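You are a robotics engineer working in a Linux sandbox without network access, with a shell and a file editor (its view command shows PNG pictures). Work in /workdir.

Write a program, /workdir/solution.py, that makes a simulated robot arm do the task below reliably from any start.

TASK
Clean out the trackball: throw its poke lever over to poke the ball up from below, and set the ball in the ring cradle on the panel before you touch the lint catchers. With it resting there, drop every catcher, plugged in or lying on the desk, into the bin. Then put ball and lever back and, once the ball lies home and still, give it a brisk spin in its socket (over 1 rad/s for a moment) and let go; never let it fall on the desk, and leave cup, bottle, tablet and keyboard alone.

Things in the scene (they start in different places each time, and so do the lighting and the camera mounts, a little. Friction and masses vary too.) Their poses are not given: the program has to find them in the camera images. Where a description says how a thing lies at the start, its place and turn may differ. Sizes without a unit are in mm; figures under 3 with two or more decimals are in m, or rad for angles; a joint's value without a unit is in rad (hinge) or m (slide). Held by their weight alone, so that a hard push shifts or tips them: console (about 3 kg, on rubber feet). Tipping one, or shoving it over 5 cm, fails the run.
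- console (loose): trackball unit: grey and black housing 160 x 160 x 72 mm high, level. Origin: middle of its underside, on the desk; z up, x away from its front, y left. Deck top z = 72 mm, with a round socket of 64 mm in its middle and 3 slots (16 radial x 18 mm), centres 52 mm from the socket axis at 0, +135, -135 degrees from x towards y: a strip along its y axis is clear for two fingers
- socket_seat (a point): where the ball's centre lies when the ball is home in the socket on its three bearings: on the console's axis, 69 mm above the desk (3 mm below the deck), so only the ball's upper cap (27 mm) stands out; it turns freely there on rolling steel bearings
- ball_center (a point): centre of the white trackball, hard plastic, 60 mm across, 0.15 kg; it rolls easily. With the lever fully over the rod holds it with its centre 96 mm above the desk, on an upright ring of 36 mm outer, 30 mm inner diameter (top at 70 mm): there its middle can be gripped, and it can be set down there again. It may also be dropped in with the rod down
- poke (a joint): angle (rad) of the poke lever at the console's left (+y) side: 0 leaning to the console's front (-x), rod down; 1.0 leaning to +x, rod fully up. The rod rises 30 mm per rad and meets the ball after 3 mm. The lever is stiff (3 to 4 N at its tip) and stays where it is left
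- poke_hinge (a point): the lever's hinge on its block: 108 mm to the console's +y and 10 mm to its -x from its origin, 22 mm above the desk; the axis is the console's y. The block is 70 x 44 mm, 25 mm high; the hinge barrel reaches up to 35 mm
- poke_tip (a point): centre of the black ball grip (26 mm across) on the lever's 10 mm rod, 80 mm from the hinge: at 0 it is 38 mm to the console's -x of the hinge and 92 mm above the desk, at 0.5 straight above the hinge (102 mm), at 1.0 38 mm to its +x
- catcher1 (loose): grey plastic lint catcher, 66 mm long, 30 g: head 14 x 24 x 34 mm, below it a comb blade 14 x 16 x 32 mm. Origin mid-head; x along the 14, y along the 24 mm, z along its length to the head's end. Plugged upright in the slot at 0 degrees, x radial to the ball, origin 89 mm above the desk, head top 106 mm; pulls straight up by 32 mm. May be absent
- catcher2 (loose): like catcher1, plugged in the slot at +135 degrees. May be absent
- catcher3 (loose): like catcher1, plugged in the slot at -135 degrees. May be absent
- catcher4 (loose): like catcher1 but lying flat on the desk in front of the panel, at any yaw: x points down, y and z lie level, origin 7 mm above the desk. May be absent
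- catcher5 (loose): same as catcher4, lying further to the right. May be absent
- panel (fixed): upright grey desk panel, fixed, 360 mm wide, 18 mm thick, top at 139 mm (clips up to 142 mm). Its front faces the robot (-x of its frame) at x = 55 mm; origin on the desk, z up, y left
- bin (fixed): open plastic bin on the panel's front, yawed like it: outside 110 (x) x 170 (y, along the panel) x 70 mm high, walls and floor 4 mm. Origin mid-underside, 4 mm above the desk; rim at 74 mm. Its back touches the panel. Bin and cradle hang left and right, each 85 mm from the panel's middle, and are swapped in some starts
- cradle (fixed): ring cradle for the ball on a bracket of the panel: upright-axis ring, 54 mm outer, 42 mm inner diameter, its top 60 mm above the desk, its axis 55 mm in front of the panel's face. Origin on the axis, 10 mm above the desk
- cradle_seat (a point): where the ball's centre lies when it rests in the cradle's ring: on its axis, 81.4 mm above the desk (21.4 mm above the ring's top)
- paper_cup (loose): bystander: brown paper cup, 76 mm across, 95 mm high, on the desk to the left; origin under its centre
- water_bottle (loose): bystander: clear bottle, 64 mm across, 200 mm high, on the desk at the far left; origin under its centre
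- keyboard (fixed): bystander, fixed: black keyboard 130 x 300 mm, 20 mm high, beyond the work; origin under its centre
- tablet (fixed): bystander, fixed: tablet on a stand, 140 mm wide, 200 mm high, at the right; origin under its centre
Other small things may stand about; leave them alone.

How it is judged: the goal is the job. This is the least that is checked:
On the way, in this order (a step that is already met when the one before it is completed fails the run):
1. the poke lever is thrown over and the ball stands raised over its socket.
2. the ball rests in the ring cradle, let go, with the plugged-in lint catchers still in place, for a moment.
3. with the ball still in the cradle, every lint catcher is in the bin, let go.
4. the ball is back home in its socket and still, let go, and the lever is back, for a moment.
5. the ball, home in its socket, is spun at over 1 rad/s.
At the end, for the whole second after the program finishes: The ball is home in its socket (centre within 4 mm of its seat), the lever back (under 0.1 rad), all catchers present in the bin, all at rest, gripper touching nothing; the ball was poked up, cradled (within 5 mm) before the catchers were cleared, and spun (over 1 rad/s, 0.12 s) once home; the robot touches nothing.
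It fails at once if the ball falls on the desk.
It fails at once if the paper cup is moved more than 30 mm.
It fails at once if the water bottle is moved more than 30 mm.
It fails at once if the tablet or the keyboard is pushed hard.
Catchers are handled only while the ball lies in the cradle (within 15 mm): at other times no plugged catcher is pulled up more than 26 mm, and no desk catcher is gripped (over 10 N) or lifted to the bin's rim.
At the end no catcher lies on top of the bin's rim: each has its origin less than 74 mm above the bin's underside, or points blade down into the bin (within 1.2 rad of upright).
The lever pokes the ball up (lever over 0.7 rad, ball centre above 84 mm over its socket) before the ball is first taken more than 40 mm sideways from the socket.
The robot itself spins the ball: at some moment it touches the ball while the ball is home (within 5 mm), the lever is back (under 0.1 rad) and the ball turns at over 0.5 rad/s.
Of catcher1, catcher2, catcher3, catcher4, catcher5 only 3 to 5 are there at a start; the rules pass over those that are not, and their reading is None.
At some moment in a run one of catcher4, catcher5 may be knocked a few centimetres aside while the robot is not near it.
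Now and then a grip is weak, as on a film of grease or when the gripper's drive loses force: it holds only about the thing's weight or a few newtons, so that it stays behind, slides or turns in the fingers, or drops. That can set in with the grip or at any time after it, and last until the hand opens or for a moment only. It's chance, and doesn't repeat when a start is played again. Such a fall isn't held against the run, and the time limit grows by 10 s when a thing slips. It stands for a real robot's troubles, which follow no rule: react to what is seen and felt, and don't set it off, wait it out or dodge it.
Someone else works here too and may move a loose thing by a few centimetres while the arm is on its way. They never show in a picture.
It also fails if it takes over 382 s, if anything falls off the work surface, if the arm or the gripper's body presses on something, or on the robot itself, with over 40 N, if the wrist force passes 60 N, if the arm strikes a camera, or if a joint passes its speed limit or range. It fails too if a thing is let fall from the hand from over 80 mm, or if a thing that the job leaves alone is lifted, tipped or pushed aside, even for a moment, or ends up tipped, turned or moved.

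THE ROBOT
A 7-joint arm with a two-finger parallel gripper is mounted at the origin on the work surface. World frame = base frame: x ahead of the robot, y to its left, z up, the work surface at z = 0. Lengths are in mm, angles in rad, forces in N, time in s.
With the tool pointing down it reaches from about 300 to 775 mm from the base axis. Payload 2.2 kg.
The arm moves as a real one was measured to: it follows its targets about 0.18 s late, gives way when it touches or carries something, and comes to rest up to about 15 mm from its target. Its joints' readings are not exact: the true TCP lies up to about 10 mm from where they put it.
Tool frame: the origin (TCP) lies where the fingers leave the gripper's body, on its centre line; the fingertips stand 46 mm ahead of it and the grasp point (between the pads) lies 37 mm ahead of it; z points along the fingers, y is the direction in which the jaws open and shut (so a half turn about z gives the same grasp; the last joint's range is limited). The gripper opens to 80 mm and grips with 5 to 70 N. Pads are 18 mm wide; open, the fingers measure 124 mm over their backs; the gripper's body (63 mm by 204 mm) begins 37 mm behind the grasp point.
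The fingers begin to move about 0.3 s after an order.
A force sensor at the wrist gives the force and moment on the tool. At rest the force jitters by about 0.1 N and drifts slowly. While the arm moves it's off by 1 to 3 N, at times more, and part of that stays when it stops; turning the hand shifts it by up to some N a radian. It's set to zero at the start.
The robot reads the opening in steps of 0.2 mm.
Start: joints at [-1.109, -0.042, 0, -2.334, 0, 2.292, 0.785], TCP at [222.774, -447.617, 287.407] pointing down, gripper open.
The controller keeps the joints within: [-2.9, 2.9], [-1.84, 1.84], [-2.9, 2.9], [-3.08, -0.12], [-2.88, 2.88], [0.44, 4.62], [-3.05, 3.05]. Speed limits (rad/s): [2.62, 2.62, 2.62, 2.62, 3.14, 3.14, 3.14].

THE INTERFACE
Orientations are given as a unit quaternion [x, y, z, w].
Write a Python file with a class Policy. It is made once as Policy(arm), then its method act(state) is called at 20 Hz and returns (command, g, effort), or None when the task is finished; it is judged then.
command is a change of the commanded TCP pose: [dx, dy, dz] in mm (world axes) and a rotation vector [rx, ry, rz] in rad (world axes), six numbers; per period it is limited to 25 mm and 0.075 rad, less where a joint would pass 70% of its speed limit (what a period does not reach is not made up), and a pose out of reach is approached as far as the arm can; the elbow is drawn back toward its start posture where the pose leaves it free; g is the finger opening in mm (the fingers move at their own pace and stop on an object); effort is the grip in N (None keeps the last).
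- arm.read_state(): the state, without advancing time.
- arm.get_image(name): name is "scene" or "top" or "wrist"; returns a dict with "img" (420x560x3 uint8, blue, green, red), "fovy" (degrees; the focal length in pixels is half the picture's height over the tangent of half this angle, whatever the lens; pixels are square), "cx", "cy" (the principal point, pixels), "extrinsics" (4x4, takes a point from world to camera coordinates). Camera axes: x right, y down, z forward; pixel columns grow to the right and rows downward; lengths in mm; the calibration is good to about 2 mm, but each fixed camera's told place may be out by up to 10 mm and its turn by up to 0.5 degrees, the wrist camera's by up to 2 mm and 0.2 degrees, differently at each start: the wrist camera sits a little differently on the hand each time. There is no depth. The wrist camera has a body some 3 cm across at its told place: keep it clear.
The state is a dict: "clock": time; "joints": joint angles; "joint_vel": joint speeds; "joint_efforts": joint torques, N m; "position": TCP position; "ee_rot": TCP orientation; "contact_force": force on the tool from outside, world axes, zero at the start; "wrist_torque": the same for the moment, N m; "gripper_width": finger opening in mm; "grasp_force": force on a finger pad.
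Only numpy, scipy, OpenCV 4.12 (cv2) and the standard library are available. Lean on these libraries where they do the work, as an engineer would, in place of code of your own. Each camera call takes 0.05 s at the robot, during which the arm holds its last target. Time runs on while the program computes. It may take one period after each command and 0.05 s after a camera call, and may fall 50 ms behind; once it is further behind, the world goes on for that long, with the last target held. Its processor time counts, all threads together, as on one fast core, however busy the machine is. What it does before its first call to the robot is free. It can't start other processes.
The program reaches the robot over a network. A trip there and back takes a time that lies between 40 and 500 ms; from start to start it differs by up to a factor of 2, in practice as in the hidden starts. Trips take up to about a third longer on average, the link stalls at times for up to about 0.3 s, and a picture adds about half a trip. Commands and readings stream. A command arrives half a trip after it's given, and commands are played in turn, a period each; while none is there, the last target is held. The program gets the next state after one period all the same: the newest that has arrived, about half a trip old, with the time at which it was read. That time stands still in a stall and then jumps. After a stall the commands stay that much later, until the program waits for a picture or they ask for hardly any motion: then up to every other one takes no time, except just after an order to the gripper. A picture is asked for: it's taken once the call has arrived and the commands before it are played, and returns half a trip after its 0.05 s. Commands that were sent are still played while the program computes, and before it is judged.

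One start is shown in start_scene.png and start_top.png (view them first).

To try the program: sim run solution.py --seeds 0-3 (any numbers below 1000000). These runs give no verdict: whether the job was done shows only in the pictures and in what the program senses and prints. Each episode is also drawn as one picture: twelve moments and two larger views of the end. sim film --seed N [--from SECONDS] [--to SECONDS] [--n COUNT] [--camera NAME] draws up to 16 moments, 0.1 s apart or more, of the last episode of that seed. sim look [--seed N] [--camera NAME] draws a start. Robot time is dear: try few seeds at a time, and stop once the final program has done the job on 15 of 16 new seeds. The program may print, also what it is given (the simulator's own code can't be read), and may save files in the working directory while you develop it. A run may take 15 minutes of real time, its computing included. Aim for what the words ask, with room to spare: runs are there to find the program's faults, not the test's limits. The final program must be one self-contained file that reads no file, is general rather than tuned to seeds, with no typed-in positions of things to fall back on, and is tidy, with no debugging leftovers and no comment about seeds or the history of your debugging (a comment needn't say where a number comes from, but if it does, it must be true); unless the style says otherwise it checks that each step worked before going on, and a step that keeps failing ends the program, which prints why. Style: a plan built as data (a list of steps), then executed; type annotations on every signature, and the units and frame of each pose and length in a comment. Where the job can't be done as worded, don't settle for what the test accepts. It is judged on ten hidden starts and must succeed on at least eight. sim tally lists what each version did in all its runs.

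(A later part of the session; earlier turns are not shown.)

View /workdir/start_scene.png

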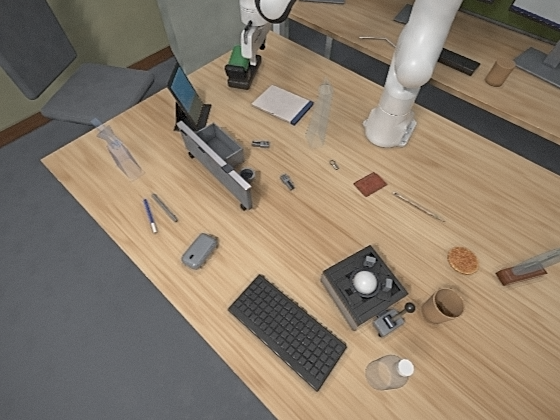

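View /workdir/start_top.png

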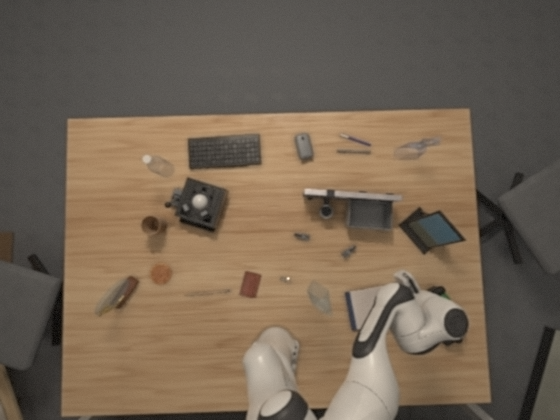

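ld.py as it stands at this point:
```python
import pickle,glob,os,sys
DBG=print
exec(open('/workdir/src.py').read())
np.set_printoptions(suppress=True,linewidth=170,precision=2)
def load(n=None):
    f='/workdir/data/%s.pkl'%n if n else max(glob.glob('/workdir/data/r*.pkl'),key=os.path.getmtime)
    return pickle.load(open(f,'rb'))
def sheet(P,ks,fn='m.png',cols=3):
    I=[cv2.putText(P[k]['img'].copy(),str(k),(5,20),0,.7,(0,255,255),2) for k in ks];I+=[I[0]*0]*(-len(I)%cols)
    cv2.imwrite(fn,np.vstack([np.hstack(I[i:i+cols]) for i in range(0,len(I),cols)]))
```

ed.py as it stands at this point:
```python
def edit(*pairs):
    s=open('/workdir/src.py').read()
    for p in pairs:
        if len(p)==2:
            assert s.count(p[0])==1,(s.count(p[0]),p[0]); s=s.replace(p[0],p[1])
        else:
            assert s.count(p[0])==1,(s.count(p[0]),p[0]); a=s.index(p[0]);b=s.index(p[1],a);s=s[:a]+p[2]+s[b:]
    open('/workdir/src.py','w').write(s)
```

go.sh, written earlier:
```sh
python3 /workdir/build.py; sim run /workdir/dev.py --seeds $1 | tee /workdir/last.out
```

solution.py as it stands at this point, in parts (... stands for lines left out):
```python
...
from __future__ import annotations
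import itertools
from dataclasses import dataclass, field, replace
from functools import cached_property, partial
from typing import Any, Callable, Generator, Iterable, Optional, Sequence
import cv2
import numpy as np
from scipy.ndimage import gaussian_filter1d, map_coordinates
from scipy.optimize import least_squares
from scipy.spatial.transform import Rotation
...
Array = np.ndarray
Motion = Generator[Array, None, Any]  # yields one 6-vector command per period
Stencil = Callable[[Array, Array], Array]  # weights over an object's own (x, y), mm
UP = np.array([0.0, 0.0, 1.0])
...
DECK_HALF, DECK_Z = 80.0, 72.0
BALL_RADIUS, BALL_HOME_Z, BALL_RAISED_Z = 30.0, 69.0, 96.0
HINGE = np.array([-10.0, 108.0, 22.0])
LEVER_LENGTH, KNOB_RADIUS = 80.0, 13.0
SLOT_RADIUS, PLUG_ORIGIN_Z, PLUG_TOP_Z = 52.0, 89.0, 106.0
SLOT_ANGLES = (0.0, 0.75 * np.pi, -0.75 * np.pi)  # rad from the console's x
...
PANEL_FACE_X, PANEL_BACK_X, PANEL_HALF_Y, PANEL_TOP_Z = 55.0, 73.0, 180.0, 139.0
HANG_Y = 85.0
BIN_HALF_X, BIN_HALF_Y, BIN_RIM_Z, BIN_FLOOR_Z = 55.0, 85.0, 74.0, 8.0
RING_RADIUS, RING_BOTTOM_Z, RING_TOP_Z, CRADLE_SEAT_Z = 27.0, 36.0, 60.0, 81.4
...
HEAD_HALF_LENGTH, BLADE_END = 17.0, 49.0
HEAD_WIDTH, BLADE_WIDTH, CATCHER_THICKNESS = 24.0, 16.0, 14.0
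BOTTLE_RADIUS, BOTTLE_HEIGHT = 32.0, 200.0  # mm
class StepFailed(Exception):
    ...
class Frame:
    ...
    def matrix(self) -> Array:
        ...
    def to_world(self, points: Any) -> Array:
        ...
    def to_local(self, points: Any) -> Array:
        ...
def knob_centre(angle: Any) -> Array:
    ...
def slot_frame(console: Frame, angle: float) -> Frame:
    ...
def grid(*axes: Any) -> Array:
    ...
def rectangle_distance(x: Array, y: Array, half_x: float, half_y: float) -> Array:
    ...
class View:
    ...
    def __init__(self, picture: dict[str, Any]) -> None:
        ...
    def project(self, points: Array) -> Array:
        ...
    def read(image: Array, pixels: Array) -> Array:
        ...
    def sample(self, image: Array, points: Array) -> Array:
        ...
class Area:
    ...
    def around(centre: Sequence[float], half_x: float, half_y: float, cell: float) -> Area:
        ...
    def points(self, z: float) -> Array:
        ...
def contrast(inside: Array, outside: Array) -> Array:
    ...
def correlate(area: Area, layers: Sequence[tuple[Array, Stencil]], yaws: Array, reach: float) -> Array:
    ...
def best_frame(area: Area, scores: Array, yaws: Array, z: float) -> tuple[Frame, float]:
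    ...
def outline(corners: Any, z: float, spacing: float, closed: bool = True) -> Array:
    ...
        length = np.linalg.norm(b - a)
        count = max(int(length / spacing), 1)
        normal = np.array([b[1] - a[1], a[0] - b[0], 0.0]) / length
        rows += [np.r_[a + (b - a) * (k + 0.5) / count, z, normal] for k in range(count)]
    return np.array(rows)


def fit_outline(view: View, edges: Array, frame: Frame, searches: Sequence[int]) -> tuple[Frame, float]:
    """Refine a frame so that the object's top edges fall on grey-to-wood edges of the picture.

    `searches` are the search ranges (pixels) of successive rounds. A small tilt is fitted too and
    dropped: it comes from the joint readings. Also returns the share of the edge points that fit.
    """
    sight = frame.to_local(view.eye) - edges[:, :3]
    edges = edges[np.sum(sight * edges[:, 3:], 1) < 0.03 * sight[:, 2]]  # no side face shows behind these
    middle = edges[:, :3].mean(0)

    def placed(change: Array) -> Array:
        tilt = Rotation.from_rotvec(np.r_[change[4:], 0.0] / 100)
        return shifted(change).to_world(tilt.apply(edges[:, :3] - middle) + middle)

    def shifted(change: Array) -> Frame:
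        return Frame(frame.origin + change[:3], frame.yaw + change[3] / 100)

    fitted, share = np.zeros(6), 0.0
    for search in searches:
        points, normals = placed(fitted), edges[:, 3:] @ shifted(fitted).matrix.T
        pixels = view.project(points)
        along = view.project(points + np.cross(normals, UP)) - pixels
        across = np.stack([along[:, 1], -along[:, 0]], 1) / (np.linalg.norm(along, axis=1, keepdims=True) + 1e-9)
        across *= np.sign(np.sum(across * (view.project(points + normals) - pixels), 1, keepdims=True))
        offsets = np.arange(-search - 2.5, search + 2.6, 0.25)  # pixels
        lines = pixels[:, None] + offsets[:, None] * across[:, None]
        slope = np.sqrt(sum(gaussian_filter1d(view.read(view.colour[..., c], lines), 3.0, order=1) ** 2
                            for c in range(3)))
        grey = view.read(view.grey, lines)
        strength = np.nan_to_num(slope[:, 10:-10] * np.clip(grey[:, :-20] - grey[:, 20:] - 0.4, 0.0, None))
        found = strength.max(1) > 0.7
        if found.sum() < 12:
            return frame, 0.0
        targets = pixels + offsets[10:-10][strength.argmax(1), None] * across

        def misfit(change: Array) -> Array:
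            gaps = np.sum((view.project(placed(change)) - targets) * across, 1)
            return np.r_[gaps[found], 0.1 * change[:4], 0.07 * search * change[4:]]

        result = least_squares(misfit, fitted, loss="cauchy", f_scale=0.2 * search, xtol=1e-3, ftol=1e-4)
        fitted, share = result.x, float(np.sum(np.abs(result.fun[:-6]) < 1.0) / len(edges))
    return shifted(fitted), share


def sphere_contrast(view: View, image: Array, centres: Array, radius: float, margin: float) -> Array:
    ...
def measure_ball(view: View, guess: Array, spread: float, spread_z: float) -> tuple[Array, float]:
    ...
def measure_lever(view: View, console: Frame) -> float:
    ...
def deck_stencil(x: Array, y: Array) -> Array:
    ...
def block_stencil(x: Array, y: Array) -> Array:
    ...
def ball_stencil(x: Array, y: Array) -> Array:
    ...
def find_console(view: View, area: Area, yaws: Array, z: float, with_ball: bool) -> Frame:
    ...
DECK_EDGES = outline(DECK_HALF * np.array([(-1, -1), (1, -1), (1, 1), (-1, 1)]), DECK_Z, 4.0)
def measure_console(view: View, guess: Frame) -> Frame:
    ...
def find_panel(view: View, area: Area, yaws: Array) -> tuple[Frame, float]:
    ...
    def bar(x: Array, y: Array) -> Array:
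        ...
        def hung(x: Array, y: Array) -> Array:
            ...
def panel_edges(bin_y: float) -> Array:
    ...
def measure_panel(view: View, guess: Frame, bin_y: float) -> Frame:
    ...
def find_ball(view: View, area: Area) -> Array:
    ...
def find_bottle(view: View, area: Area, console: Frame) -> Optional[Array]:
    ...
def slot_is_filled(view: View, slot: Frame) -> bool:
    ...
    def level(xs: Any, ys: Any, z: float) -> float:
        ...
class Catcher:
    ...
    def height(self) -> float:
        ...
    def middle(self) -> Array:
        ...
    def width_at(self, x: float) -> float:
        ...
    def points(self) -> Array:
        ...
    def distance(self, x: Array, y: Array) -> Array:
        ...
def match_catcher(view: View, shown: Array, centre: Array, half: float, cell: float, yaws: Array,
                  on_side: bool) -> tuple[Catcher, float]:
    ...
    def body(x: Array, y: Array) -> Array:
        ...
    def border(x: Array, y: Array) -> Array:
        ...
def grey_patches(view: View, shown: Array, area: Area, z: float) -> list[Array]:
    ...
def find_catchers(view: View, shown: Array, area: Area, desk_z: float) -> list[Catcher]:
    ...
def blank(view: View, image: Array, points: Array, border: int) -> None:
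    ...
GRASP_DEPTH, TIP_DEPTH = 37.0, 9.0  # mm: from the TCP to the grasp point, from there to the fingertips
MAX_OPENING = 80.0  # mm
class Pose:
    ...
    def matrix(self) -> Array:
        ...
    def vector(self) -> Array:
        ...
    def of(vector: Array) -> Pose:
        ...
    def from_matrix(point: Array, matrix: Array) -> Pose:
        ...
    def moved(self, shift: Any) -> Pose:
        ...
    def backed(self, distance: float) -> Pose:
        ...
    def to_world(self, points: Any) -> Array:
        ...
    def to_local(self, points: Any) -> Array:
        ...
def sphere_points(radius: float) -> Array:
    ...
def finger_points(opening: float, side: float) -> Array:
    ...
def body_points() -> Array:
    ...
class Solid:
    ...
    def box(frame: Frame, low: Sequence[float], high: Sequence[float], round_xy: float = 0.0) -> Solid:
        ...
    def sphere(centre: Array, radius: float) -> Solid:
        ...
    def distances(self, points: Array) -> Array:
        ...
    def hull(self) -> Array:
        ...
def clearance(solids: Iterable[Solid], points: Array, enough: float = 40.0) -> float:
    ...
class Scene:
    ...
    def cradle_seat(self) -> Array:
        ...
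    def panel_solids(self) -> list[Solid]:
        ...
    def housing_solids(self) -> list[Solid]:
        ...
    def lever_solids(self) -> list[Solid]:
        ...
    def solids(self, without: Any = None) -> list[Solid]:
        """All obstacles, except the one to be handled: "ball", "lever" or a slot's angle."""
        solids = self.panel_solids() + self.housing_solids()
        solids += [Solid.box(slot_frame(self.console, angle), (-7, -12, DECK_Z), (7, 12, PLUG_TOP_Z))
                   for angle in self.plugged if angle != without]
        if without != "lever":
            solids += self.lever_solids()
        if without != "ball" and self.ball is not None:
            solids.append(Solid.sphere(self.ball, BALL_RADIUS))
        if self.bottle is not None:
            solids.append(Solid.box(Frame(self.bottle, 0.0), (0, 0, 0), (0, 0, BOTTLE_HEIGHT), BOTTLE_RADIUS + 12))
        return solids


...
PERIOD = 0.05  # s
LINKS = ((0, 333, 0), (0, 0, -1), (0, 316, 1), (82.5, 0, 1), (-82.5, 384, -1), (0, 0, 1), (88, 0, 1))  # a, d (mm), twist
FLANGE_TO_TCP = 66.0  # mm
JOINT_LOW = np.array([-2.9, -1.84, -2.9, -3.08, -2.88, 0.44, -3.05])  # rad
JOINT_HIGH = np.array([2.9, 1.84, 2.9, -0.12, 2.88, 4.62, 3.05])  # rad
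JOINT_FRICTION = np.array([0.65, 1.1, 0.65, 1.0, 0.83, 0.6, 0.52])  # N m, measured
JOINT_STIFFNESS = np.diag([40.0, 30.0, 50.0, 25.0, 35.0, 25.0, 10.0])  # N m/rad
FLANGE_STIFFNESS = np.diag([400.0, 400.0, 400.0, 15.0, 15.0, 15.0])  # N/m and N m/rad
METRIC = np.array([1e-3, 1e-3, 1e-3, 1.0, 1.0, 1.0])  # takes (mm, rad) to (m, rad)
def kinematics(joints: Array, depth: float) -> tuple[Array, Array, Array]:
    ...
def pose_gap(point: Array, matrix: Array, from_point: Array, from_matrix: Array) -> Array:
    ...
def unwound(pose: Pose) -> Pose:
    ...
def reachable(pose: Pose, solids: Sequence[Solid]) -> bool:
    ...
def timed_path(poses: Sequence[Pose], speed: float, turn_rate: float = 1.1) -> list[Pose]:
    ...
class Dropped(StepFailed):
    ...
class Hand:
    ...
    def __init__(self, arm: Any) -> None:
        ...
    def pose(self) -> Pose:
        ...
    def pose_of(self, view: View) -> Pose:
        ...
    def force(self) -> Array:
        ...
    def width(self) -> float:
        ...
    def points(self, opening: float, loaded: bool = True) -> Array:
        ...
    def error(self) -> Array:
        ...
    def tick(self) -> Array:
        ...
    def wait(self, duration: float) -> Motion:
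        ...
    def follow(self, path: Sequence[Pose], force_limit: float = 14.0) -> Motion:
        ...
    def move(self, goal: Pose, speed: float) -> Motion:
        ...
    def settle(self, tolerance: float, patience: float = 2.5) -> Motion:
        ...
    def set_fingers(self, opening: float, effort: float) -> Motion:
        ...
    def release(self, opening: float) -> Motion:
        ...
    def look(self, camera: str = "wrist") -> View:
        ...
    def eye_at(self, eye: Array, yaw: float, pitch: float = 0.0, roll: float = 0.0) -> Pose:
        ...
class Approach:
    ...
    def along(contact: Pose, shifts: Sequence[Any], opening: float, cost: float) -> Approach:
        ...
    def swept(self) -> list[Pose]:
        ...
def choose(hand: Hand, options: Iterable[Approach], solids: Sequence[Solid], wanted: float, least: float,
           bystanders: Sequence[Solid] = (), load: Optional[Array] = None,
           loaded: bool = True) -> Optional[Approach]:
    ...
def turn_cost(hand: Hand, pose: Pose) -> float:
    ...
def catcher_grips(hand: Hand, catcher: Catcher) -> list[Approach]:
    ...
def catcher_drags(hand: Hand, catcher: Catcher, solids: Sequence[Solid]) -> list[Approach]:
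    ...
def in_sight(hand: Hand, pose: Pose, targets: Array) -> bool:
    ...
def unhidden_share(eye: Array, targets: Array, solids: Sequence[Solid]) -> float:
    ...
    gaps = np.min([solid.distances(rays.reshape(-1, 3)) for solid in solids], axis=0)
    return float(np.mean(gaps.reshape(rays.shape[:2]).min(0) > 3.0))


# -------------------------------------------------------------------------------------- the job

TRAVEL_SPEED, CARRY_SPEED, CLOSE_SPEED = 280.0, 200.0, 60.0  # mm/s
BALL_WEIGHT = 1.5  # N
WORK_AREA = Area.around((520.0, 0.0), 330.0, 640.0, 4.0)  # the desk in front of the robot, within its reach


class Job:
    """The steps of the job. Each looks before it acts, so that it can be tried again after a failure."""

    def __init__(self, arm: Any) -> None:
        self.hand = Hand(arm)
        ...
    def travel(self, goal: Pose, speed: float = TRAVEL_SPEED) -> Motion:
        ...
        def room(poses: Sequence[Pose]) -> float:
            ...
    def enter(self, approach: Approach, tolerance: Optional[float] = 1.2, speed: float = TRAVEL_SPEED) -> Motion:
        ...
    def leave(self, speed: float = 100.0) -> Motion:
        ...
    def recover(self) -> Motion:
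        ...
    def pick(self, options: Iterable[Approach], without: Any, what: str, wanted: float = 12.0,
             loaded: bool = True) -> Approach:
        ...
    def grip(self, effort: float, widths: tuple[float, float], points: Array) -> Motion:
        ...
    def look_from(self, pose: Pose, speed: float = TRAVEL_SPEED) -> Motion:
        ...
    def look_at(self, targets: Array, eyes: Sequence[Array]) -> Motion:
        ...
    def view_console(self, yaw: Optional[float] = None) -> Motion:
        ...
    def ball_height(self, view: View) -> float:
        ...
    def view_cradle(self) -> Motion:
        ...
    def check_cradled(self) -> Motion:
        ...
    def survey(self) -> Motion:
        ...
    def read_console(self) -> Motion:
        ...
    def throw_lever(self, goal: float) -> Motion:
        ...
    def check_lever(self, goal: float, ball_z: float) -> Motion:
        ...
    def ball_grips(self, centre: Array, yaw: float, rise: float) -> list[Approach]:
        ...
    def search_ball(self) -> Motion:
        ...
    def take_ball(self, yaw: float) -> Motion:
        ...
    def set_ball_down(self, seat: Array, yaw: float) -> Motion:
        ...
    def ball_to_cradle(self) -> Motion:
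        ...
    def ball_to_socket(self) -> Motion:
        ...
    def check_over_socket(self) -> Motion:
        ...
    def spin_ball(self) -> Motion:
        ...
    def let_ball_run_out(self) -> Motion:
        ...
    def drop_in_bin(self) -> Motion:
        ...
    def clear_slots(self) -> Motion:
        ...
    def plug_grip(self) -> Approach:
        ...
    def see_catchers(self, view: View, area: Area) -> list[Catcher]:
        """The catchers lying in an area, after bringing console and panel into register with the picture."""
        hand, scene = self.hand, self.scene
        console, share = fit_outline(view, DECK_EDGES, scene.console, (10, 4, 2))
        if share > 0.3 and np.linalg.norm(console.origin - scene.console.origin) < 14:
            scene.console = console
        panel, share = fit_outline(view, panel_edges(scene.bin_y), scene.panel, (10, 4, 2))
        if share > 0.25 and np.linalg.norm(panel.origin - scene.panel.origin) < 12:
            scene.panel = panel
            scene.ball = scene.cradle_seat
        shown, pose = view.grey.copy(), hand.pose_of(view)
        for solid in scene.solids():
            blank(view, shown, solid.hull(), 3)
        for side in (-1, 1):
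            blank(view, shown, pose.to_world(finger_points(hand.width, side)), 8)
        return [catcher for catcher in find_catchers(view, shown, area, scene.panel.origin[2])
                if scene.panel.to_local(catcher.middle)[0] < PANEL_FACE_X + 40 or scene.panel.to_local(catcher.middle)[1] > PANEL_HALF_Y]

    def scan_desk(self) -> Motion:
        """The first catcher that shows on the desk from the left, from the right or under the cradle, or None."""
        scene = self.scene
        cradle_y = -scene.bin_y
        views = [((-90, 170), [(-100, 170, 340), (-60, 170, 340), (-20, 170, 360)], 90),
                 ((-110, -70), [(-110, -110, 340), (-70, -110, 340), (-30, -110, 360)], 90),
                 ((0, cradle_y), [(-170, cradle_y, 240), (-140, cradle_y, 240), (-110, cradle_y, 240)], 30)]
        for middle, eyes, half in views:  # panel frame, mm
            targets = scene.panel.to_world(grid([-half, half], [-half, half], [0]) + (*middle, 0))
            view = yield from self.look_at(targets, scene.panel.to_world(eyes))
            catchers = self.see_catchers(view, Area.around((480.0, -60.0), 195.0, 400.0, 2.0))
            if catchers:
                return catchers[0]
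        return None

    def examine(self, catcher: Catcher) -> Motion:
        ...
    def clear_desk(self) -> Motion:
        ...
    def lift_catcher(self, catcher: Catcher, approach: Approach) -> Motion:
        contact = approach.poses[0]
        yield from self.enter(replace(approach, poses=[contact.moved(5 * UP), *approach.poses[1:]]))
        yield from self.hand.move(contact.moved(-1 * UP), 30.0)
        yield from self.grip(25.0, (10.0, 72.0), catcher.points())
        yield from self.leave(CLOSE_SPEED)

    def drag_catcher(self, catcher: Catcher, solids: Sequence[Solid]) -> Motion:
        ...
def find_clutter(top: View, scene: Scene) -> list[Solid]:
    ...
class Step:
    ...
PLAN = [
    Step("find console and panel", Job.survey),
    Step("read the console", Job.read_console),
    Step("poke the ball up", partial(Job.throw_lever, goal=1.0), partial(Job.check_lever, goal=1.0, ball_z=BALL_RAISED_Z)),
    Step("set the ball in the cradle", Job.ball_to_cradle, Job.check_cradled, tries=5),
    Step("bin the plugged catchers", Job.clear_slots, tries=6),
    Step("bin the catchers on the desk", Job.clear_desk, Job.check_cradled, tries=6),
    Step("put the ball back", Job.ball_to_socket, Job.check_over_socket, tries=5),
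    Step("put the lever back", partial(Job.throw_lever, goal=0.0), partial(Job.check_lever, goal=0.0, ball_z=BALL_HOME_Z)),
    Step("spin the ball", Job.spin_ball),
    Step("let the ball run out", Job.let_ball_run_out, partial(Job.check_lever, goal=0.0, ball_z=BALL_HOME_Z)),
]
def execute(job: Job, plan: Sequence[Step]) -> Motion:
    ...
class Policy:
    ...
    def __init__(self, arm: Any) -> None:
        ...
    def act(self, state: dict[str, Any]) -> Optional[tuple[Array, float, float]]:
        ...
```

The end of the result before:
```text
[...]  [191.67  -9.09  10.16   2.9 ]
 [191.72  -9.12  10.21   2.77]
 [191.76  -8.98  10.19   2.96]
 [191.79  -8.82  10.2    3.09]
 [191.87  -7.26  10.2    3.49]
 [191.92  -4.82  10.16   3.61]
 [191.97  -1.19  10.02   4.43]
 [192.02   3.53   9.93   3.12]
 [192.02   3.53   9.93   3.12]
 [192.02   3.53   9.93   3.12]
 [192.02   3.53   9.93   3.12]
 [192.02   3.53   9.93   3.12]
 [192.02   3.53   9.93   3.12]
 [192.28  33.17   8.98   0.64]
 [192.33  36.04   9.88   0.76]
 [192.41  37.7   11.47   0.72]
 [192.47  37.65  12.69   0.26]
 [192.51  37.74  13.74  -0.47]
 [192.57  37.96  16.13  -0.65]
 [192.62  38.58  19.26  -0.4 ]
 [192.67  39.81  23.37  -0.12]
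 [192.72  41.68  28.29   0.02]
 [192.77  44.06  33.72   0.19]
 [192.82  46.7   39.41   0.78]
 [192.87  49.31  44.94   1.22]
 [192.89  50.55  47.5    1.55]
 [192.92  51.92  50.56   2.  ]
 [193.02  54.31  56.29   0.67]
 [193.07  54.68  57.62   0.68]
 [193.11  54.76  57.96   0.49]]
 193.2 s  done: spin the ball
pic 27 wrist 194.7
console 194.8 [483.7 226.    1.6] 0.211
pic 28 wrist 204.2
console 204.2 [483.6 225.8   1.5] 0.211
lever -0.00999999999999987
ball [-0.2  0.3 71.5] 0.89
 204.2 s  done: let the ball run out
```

```bash
cd /workdir; ls -t pics | head -2; python3 -c "
from ld import *
L,P=load();sheet(P,[8,12,13,14,15,16,18,19,20,21,22,28])"; cp pics/$(ls -t pics | head -1) m2.png
```

View /workdir/m.png

View /workdir/m2.png

```text
film_33_5.png
film_32_5.png
```

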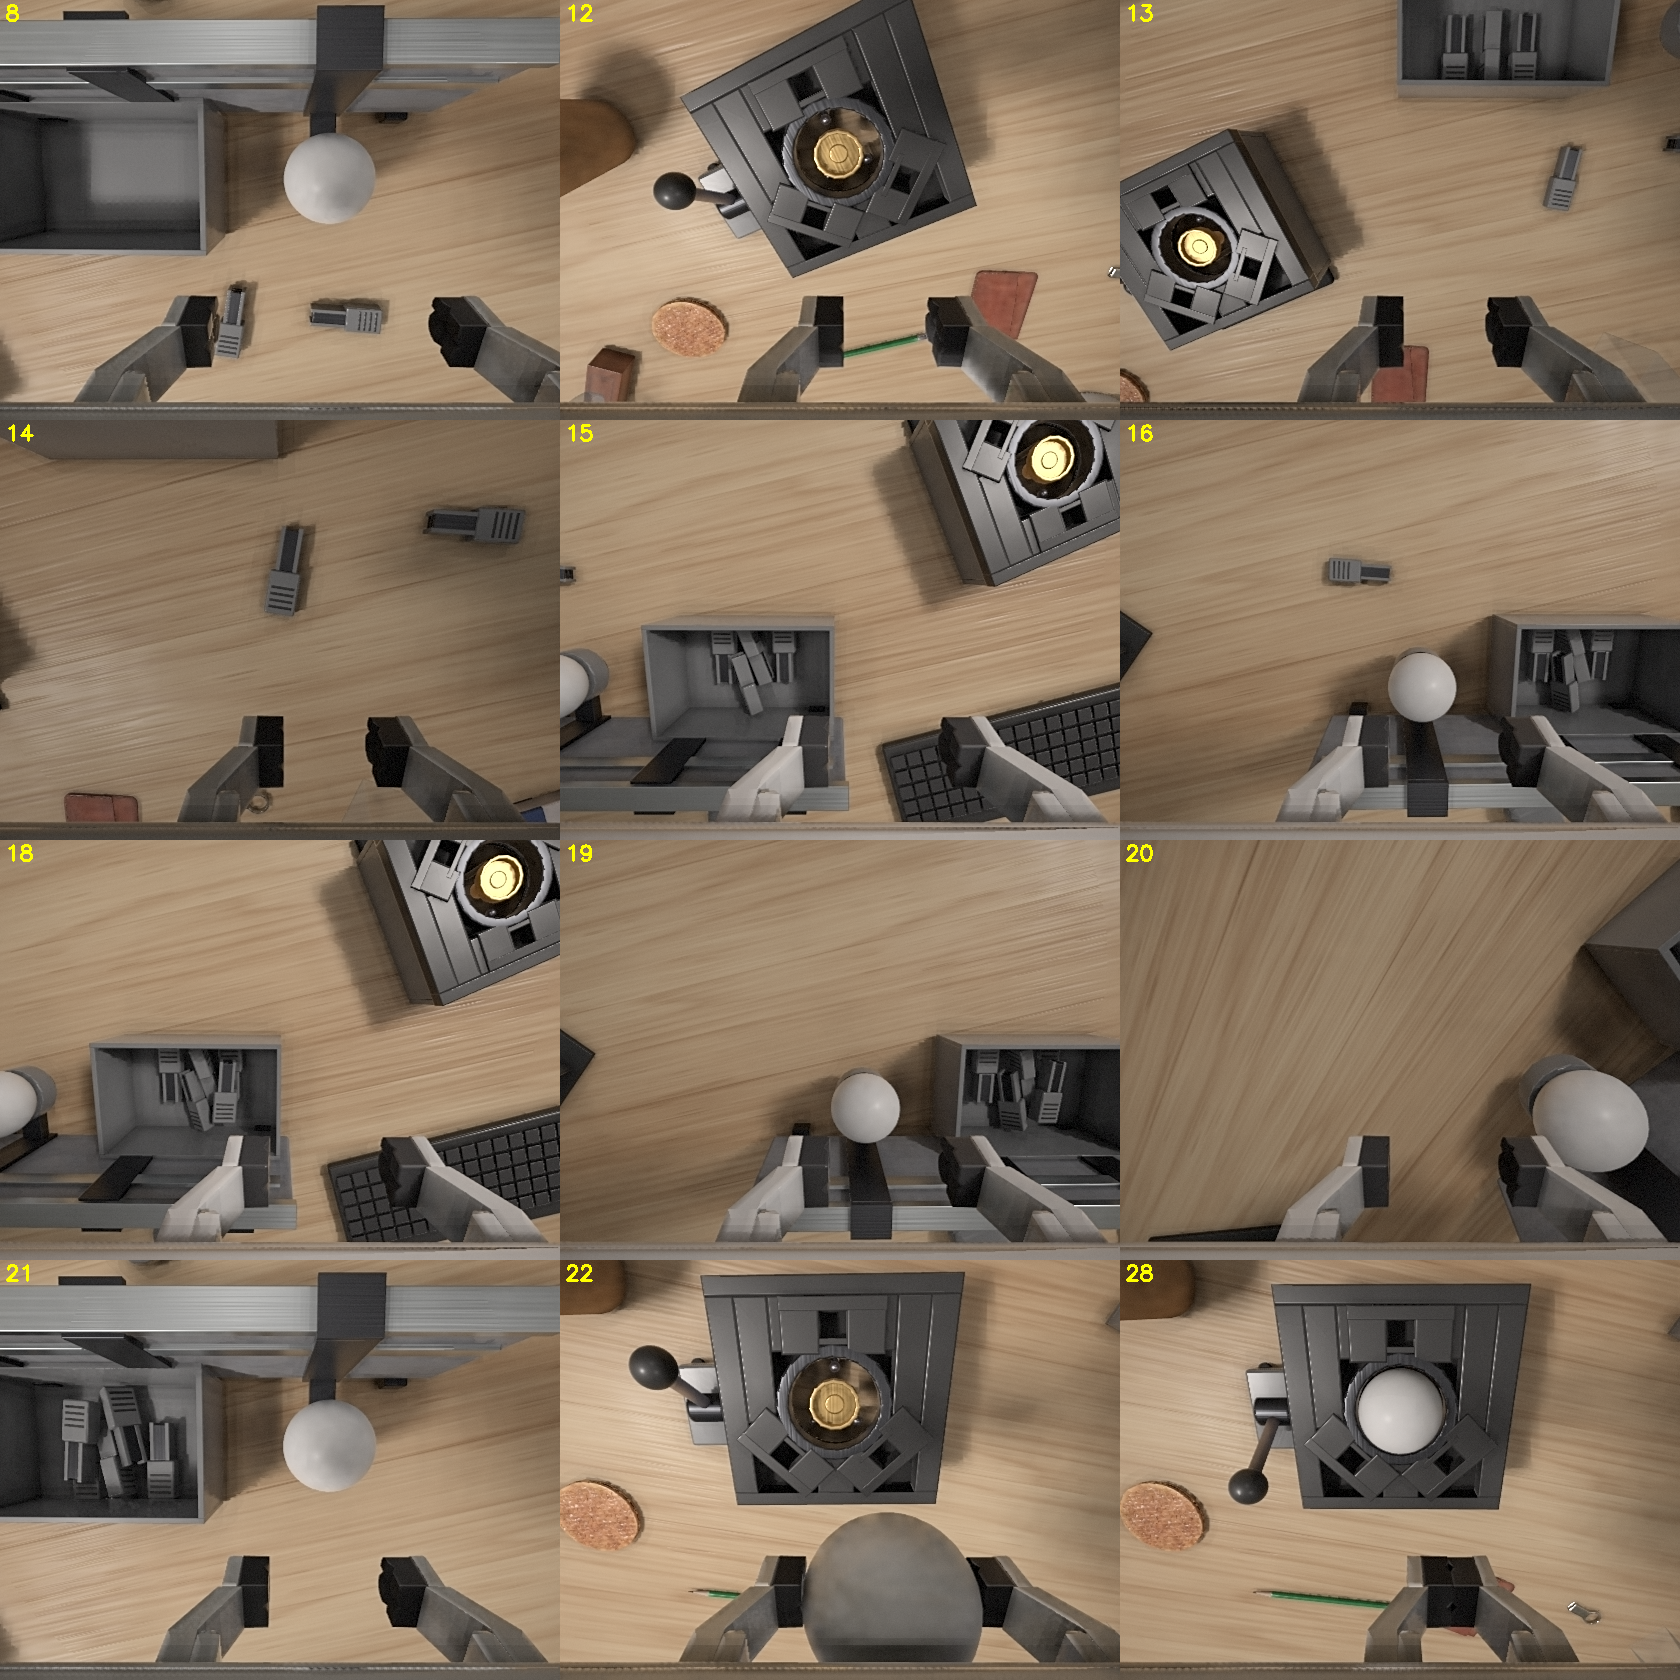

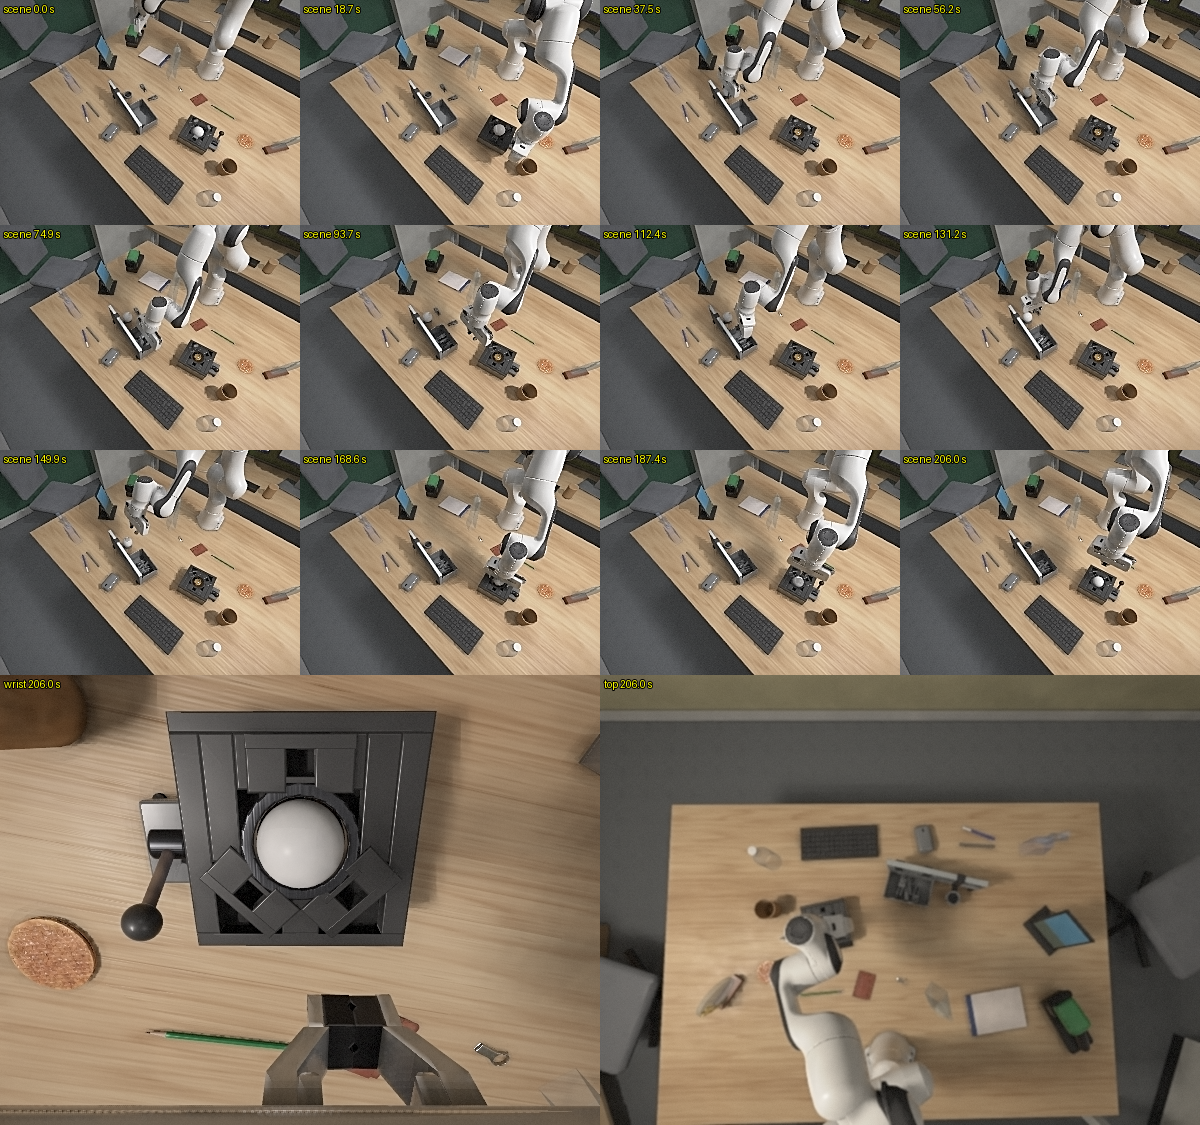

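```bash
cd /workdir; python3 - <<'E'
from ed import edit
edit(
("searches: Sequence[int]) -> tuple[Frame, float]:","searches: Sequence[int],\n                known_height: bool = False) -> tuple[Frame, float]:"),
("return Frame(frame.origin + change[:3], frame.yaw","return Frame(frame.origin + change[:3] * (1, 1, not known_height), frame.yaw"),
("fit_outline(view, DECK_EDGES, scene.console, (10, 4, 2))","fit_outline(view, DECK_EDGES, scene.console, (10, 4, 2), known_height=True)"),
("scene.panel, (10, 4, 2))","scene.panel, (10, 4, 2), known_height=True)"),
("solids.append(Solid.sphere(self.ball, BALL_RADIUS))","solids.append(Solid.sphere(self.ball, BALL_RADIUS + 3))"),
('''        """The first catcher that shows on the desk from''','''            if catchers:
''','''        """The first catcher that shows on the desk, from above, beside the console or under the cradle, or None."""
        panel, console = self.scene.panel, self.scene.console
        front = grid([NEAREST_X, panel.origin[0] - 10], [min(panel.origin[1] - 130, -330), console.origin[1] - 120], [0])
        gap = panel.to_world(grid([-130, 40], [HANG_Y + 40, PANEL_HALF_Y + 90], [0]))
        under = self.scene.cradle_seat * (1, 1, 0) + grid([-30, 30], [-30, 30], [0])
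        views = [(front, [front.mean(0) + (x, 0, z) for z in (450, 500, 560) for x in (0, 50)]),
                 (gap, [gap.mean(0) + (x, 0, z) for z in (310, 360) for x in (0, 40)]),
                 (under, [under.mean(0) + (x, 0, z) for x in (-170, -140, -110, -80) for z in (240, 290)])]
        for targets, eyes in views:
            view = yield from self.look_at(targets, eyes)
            catchers = self.see_catchers(view, Area.around((NEAREST_X + 180, -50.0), 200.0, 420.0, 2.0))
'''),
("BALL_WEIGHT = 1.5  # N\n","BALL_WEIGHT = 1.5  # N\nNEAREST_X = 290.0  # mm: the arm cannot work nearer to its base\n"),
('''        yield from self.hand.move(contact.moved(-1 * UP), 30.0)
''','''        yield from self.hand.move(contact.moved(-3 * UP), 30.0)  # the fingertips find the desk
'''),
)
E
python3 -c "
from ld import *
L,P=load();o=[]
for k in (25,26,27,28):
    v=View(P[k]);g=grid(np.arange(-22,22,.25),np.arange(-22,22,.25));pts=np.c_[g,69+np.sqrt(np.maximum(900-(g**2).sum(1),0))]+[483.6,225.9,1.6]
    a=np.log(v.sample(v.colour.mean(2),pts).reshape(176,176)).astype(np.float32);o.append(cv2.GaussianBlur(a,(0,0),4))
D=[o[1]-o[0],o[2]-o[1],o[3]-o[2]]
cv2.imwrite('m.png',cv2.resize(np.hstack([(128+(d-cv2.GaussianBlur(d,(0,0),20))*6000).clip(0,255) for d in D]).astype(np.uint8),None,fx=2,fy=2))"
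sh go.sh 0-3
```

View /workdir/m.png

```text
seed 0: ran (216.36 s, 4.97 s of it while the program computed)
  peaks (forces smoothed over 0.04 s; joint_speed as a share of its limit): {'wrist_N': 9.58, 'joint_speed': 0.68}; upsets: ['catcher4 knocked at 52.7 s']
  printed:
    record r225144709
       5.3 s  done: find console and panel
       7.7 s  done: read the console
      22.0 s  done: poke the ball up
      42.5 s  done: set the ball in the cradle
     100.7 s  done: bin the plugged catchers
     160.6 s  done: bin the catchers on the desk
     180.5 s  done: put the ball back
     193.9 s  done: put the lever back
     203.3 s  done: spin the ball
     214.5 s  done: let the ball run out
seed 1: ran (157.69 s, 46.4 s of it while the program computed)
  peaks (forces smoothed over 0.04 s; joint_speed as a share of its limit): {'wrist_N': 9.05, 'joint_speed': 0.68}; upsets: ['catcher5 knocked at 44.1 s']
  printed:
    record r225144709
       5.2 s  done: find console and panel
       7.1 s  done: read the console
      22.2 s  done: poke the ball up
      40.3 s  done: set the ball in the cradle
      58.2 s  done: bin the plugged catchers
      84.9 s  bin the catchers on the desk, try 1: a catcher lies where the fingers cannot get at it
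      96.5 s  bin the catchers on the desk, try 2: a catcher lies where the fingers cannot get at it
     112.8 s  bin the catchers on the desk, try 3: a catcher lies where the fingers cannot get at it
     124.4 s  bin the catchers on the desk, try 4: a catcher lies where the fingers cannot get at it
     136.6 s  bin the catchers on the desk, try 5: a catcher lies where the fingers cannot get at it
     148.7 s  bin the catchers on the desk, try 6: a catcher lies where the fingers cannot get at it
    Giving up: could not bin the catchers on the desk in 6 tries.
seed 2: ran (249.42 s, 18.26 s of it while the program computed)
  peaks (forces smoothed over 0.04 s; joint_speed as a share of its limit): {'wrist_N': 16.26, 'joint_speed': 0.5}; upsets: ['catcher4 was moved 19 mm at 6.2 s', 'catcher5 knocked at 58.7 s']
  printed:
    record r225144714
       5.1 s  done: find console and panel
       7.7 s  done: read the console
      22.3 s  done: poke the ball up
      42.1 s  done: set the ball in the cradle
     101.1 s  done: bin the plugged catchers
     158.9 s  bin the catchers on the desk, try 1: the fingers closed to 0 mm with 7 N
     177.6 s  bin the catchers on the desk, try 2: a catcher lies where the fingers cannot get at it
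     195.0 s  done: bin the catchers on the desk
     213.4 s  done: put the ball back
     227.0 s  done: put the lever back
     236.7 s  done: spin the ball
     247.6 s  done: let the ball run out
seed 3: ran (164.47 s, 1.77 s of it while the program computed)
  peaks (forces smoothed over 0.04 s; joint_speed as a share of its limit): {'wrist_N': 8.96, 'joint_speed': 0.75}; upsets: ['catcher4 was moved 25 mm at 4.3 s', 'catcher4 knocked at 41.6 s']
  printed:
    record r225144880
       4.8 s  done: find console and panel
       7.5 s  done: read the console
      21.4 s  done: poke the ball up
      41.0 s  done: set the ball in the cradle
      73.2 s  done: bin the plugged catchers
     103.6 s  done: bin the catchers on the desk
     126.8 s  done: put the ball back
     142.2 s  done: put the lever back
     151.9 s  done: spin the ball
     162.8 s  done: let the ball run out
seed 0 drawn, picture: /workdir/pics/film_37_0.png
seed 1 drawn, picture: /workdir/pics/film_37_1.png
seed 2 drawn, picture: /workdir/pics/film_37_2.png
seed 3 drawn, picture: /workdir/pics/film_37_3.png
4 run
```

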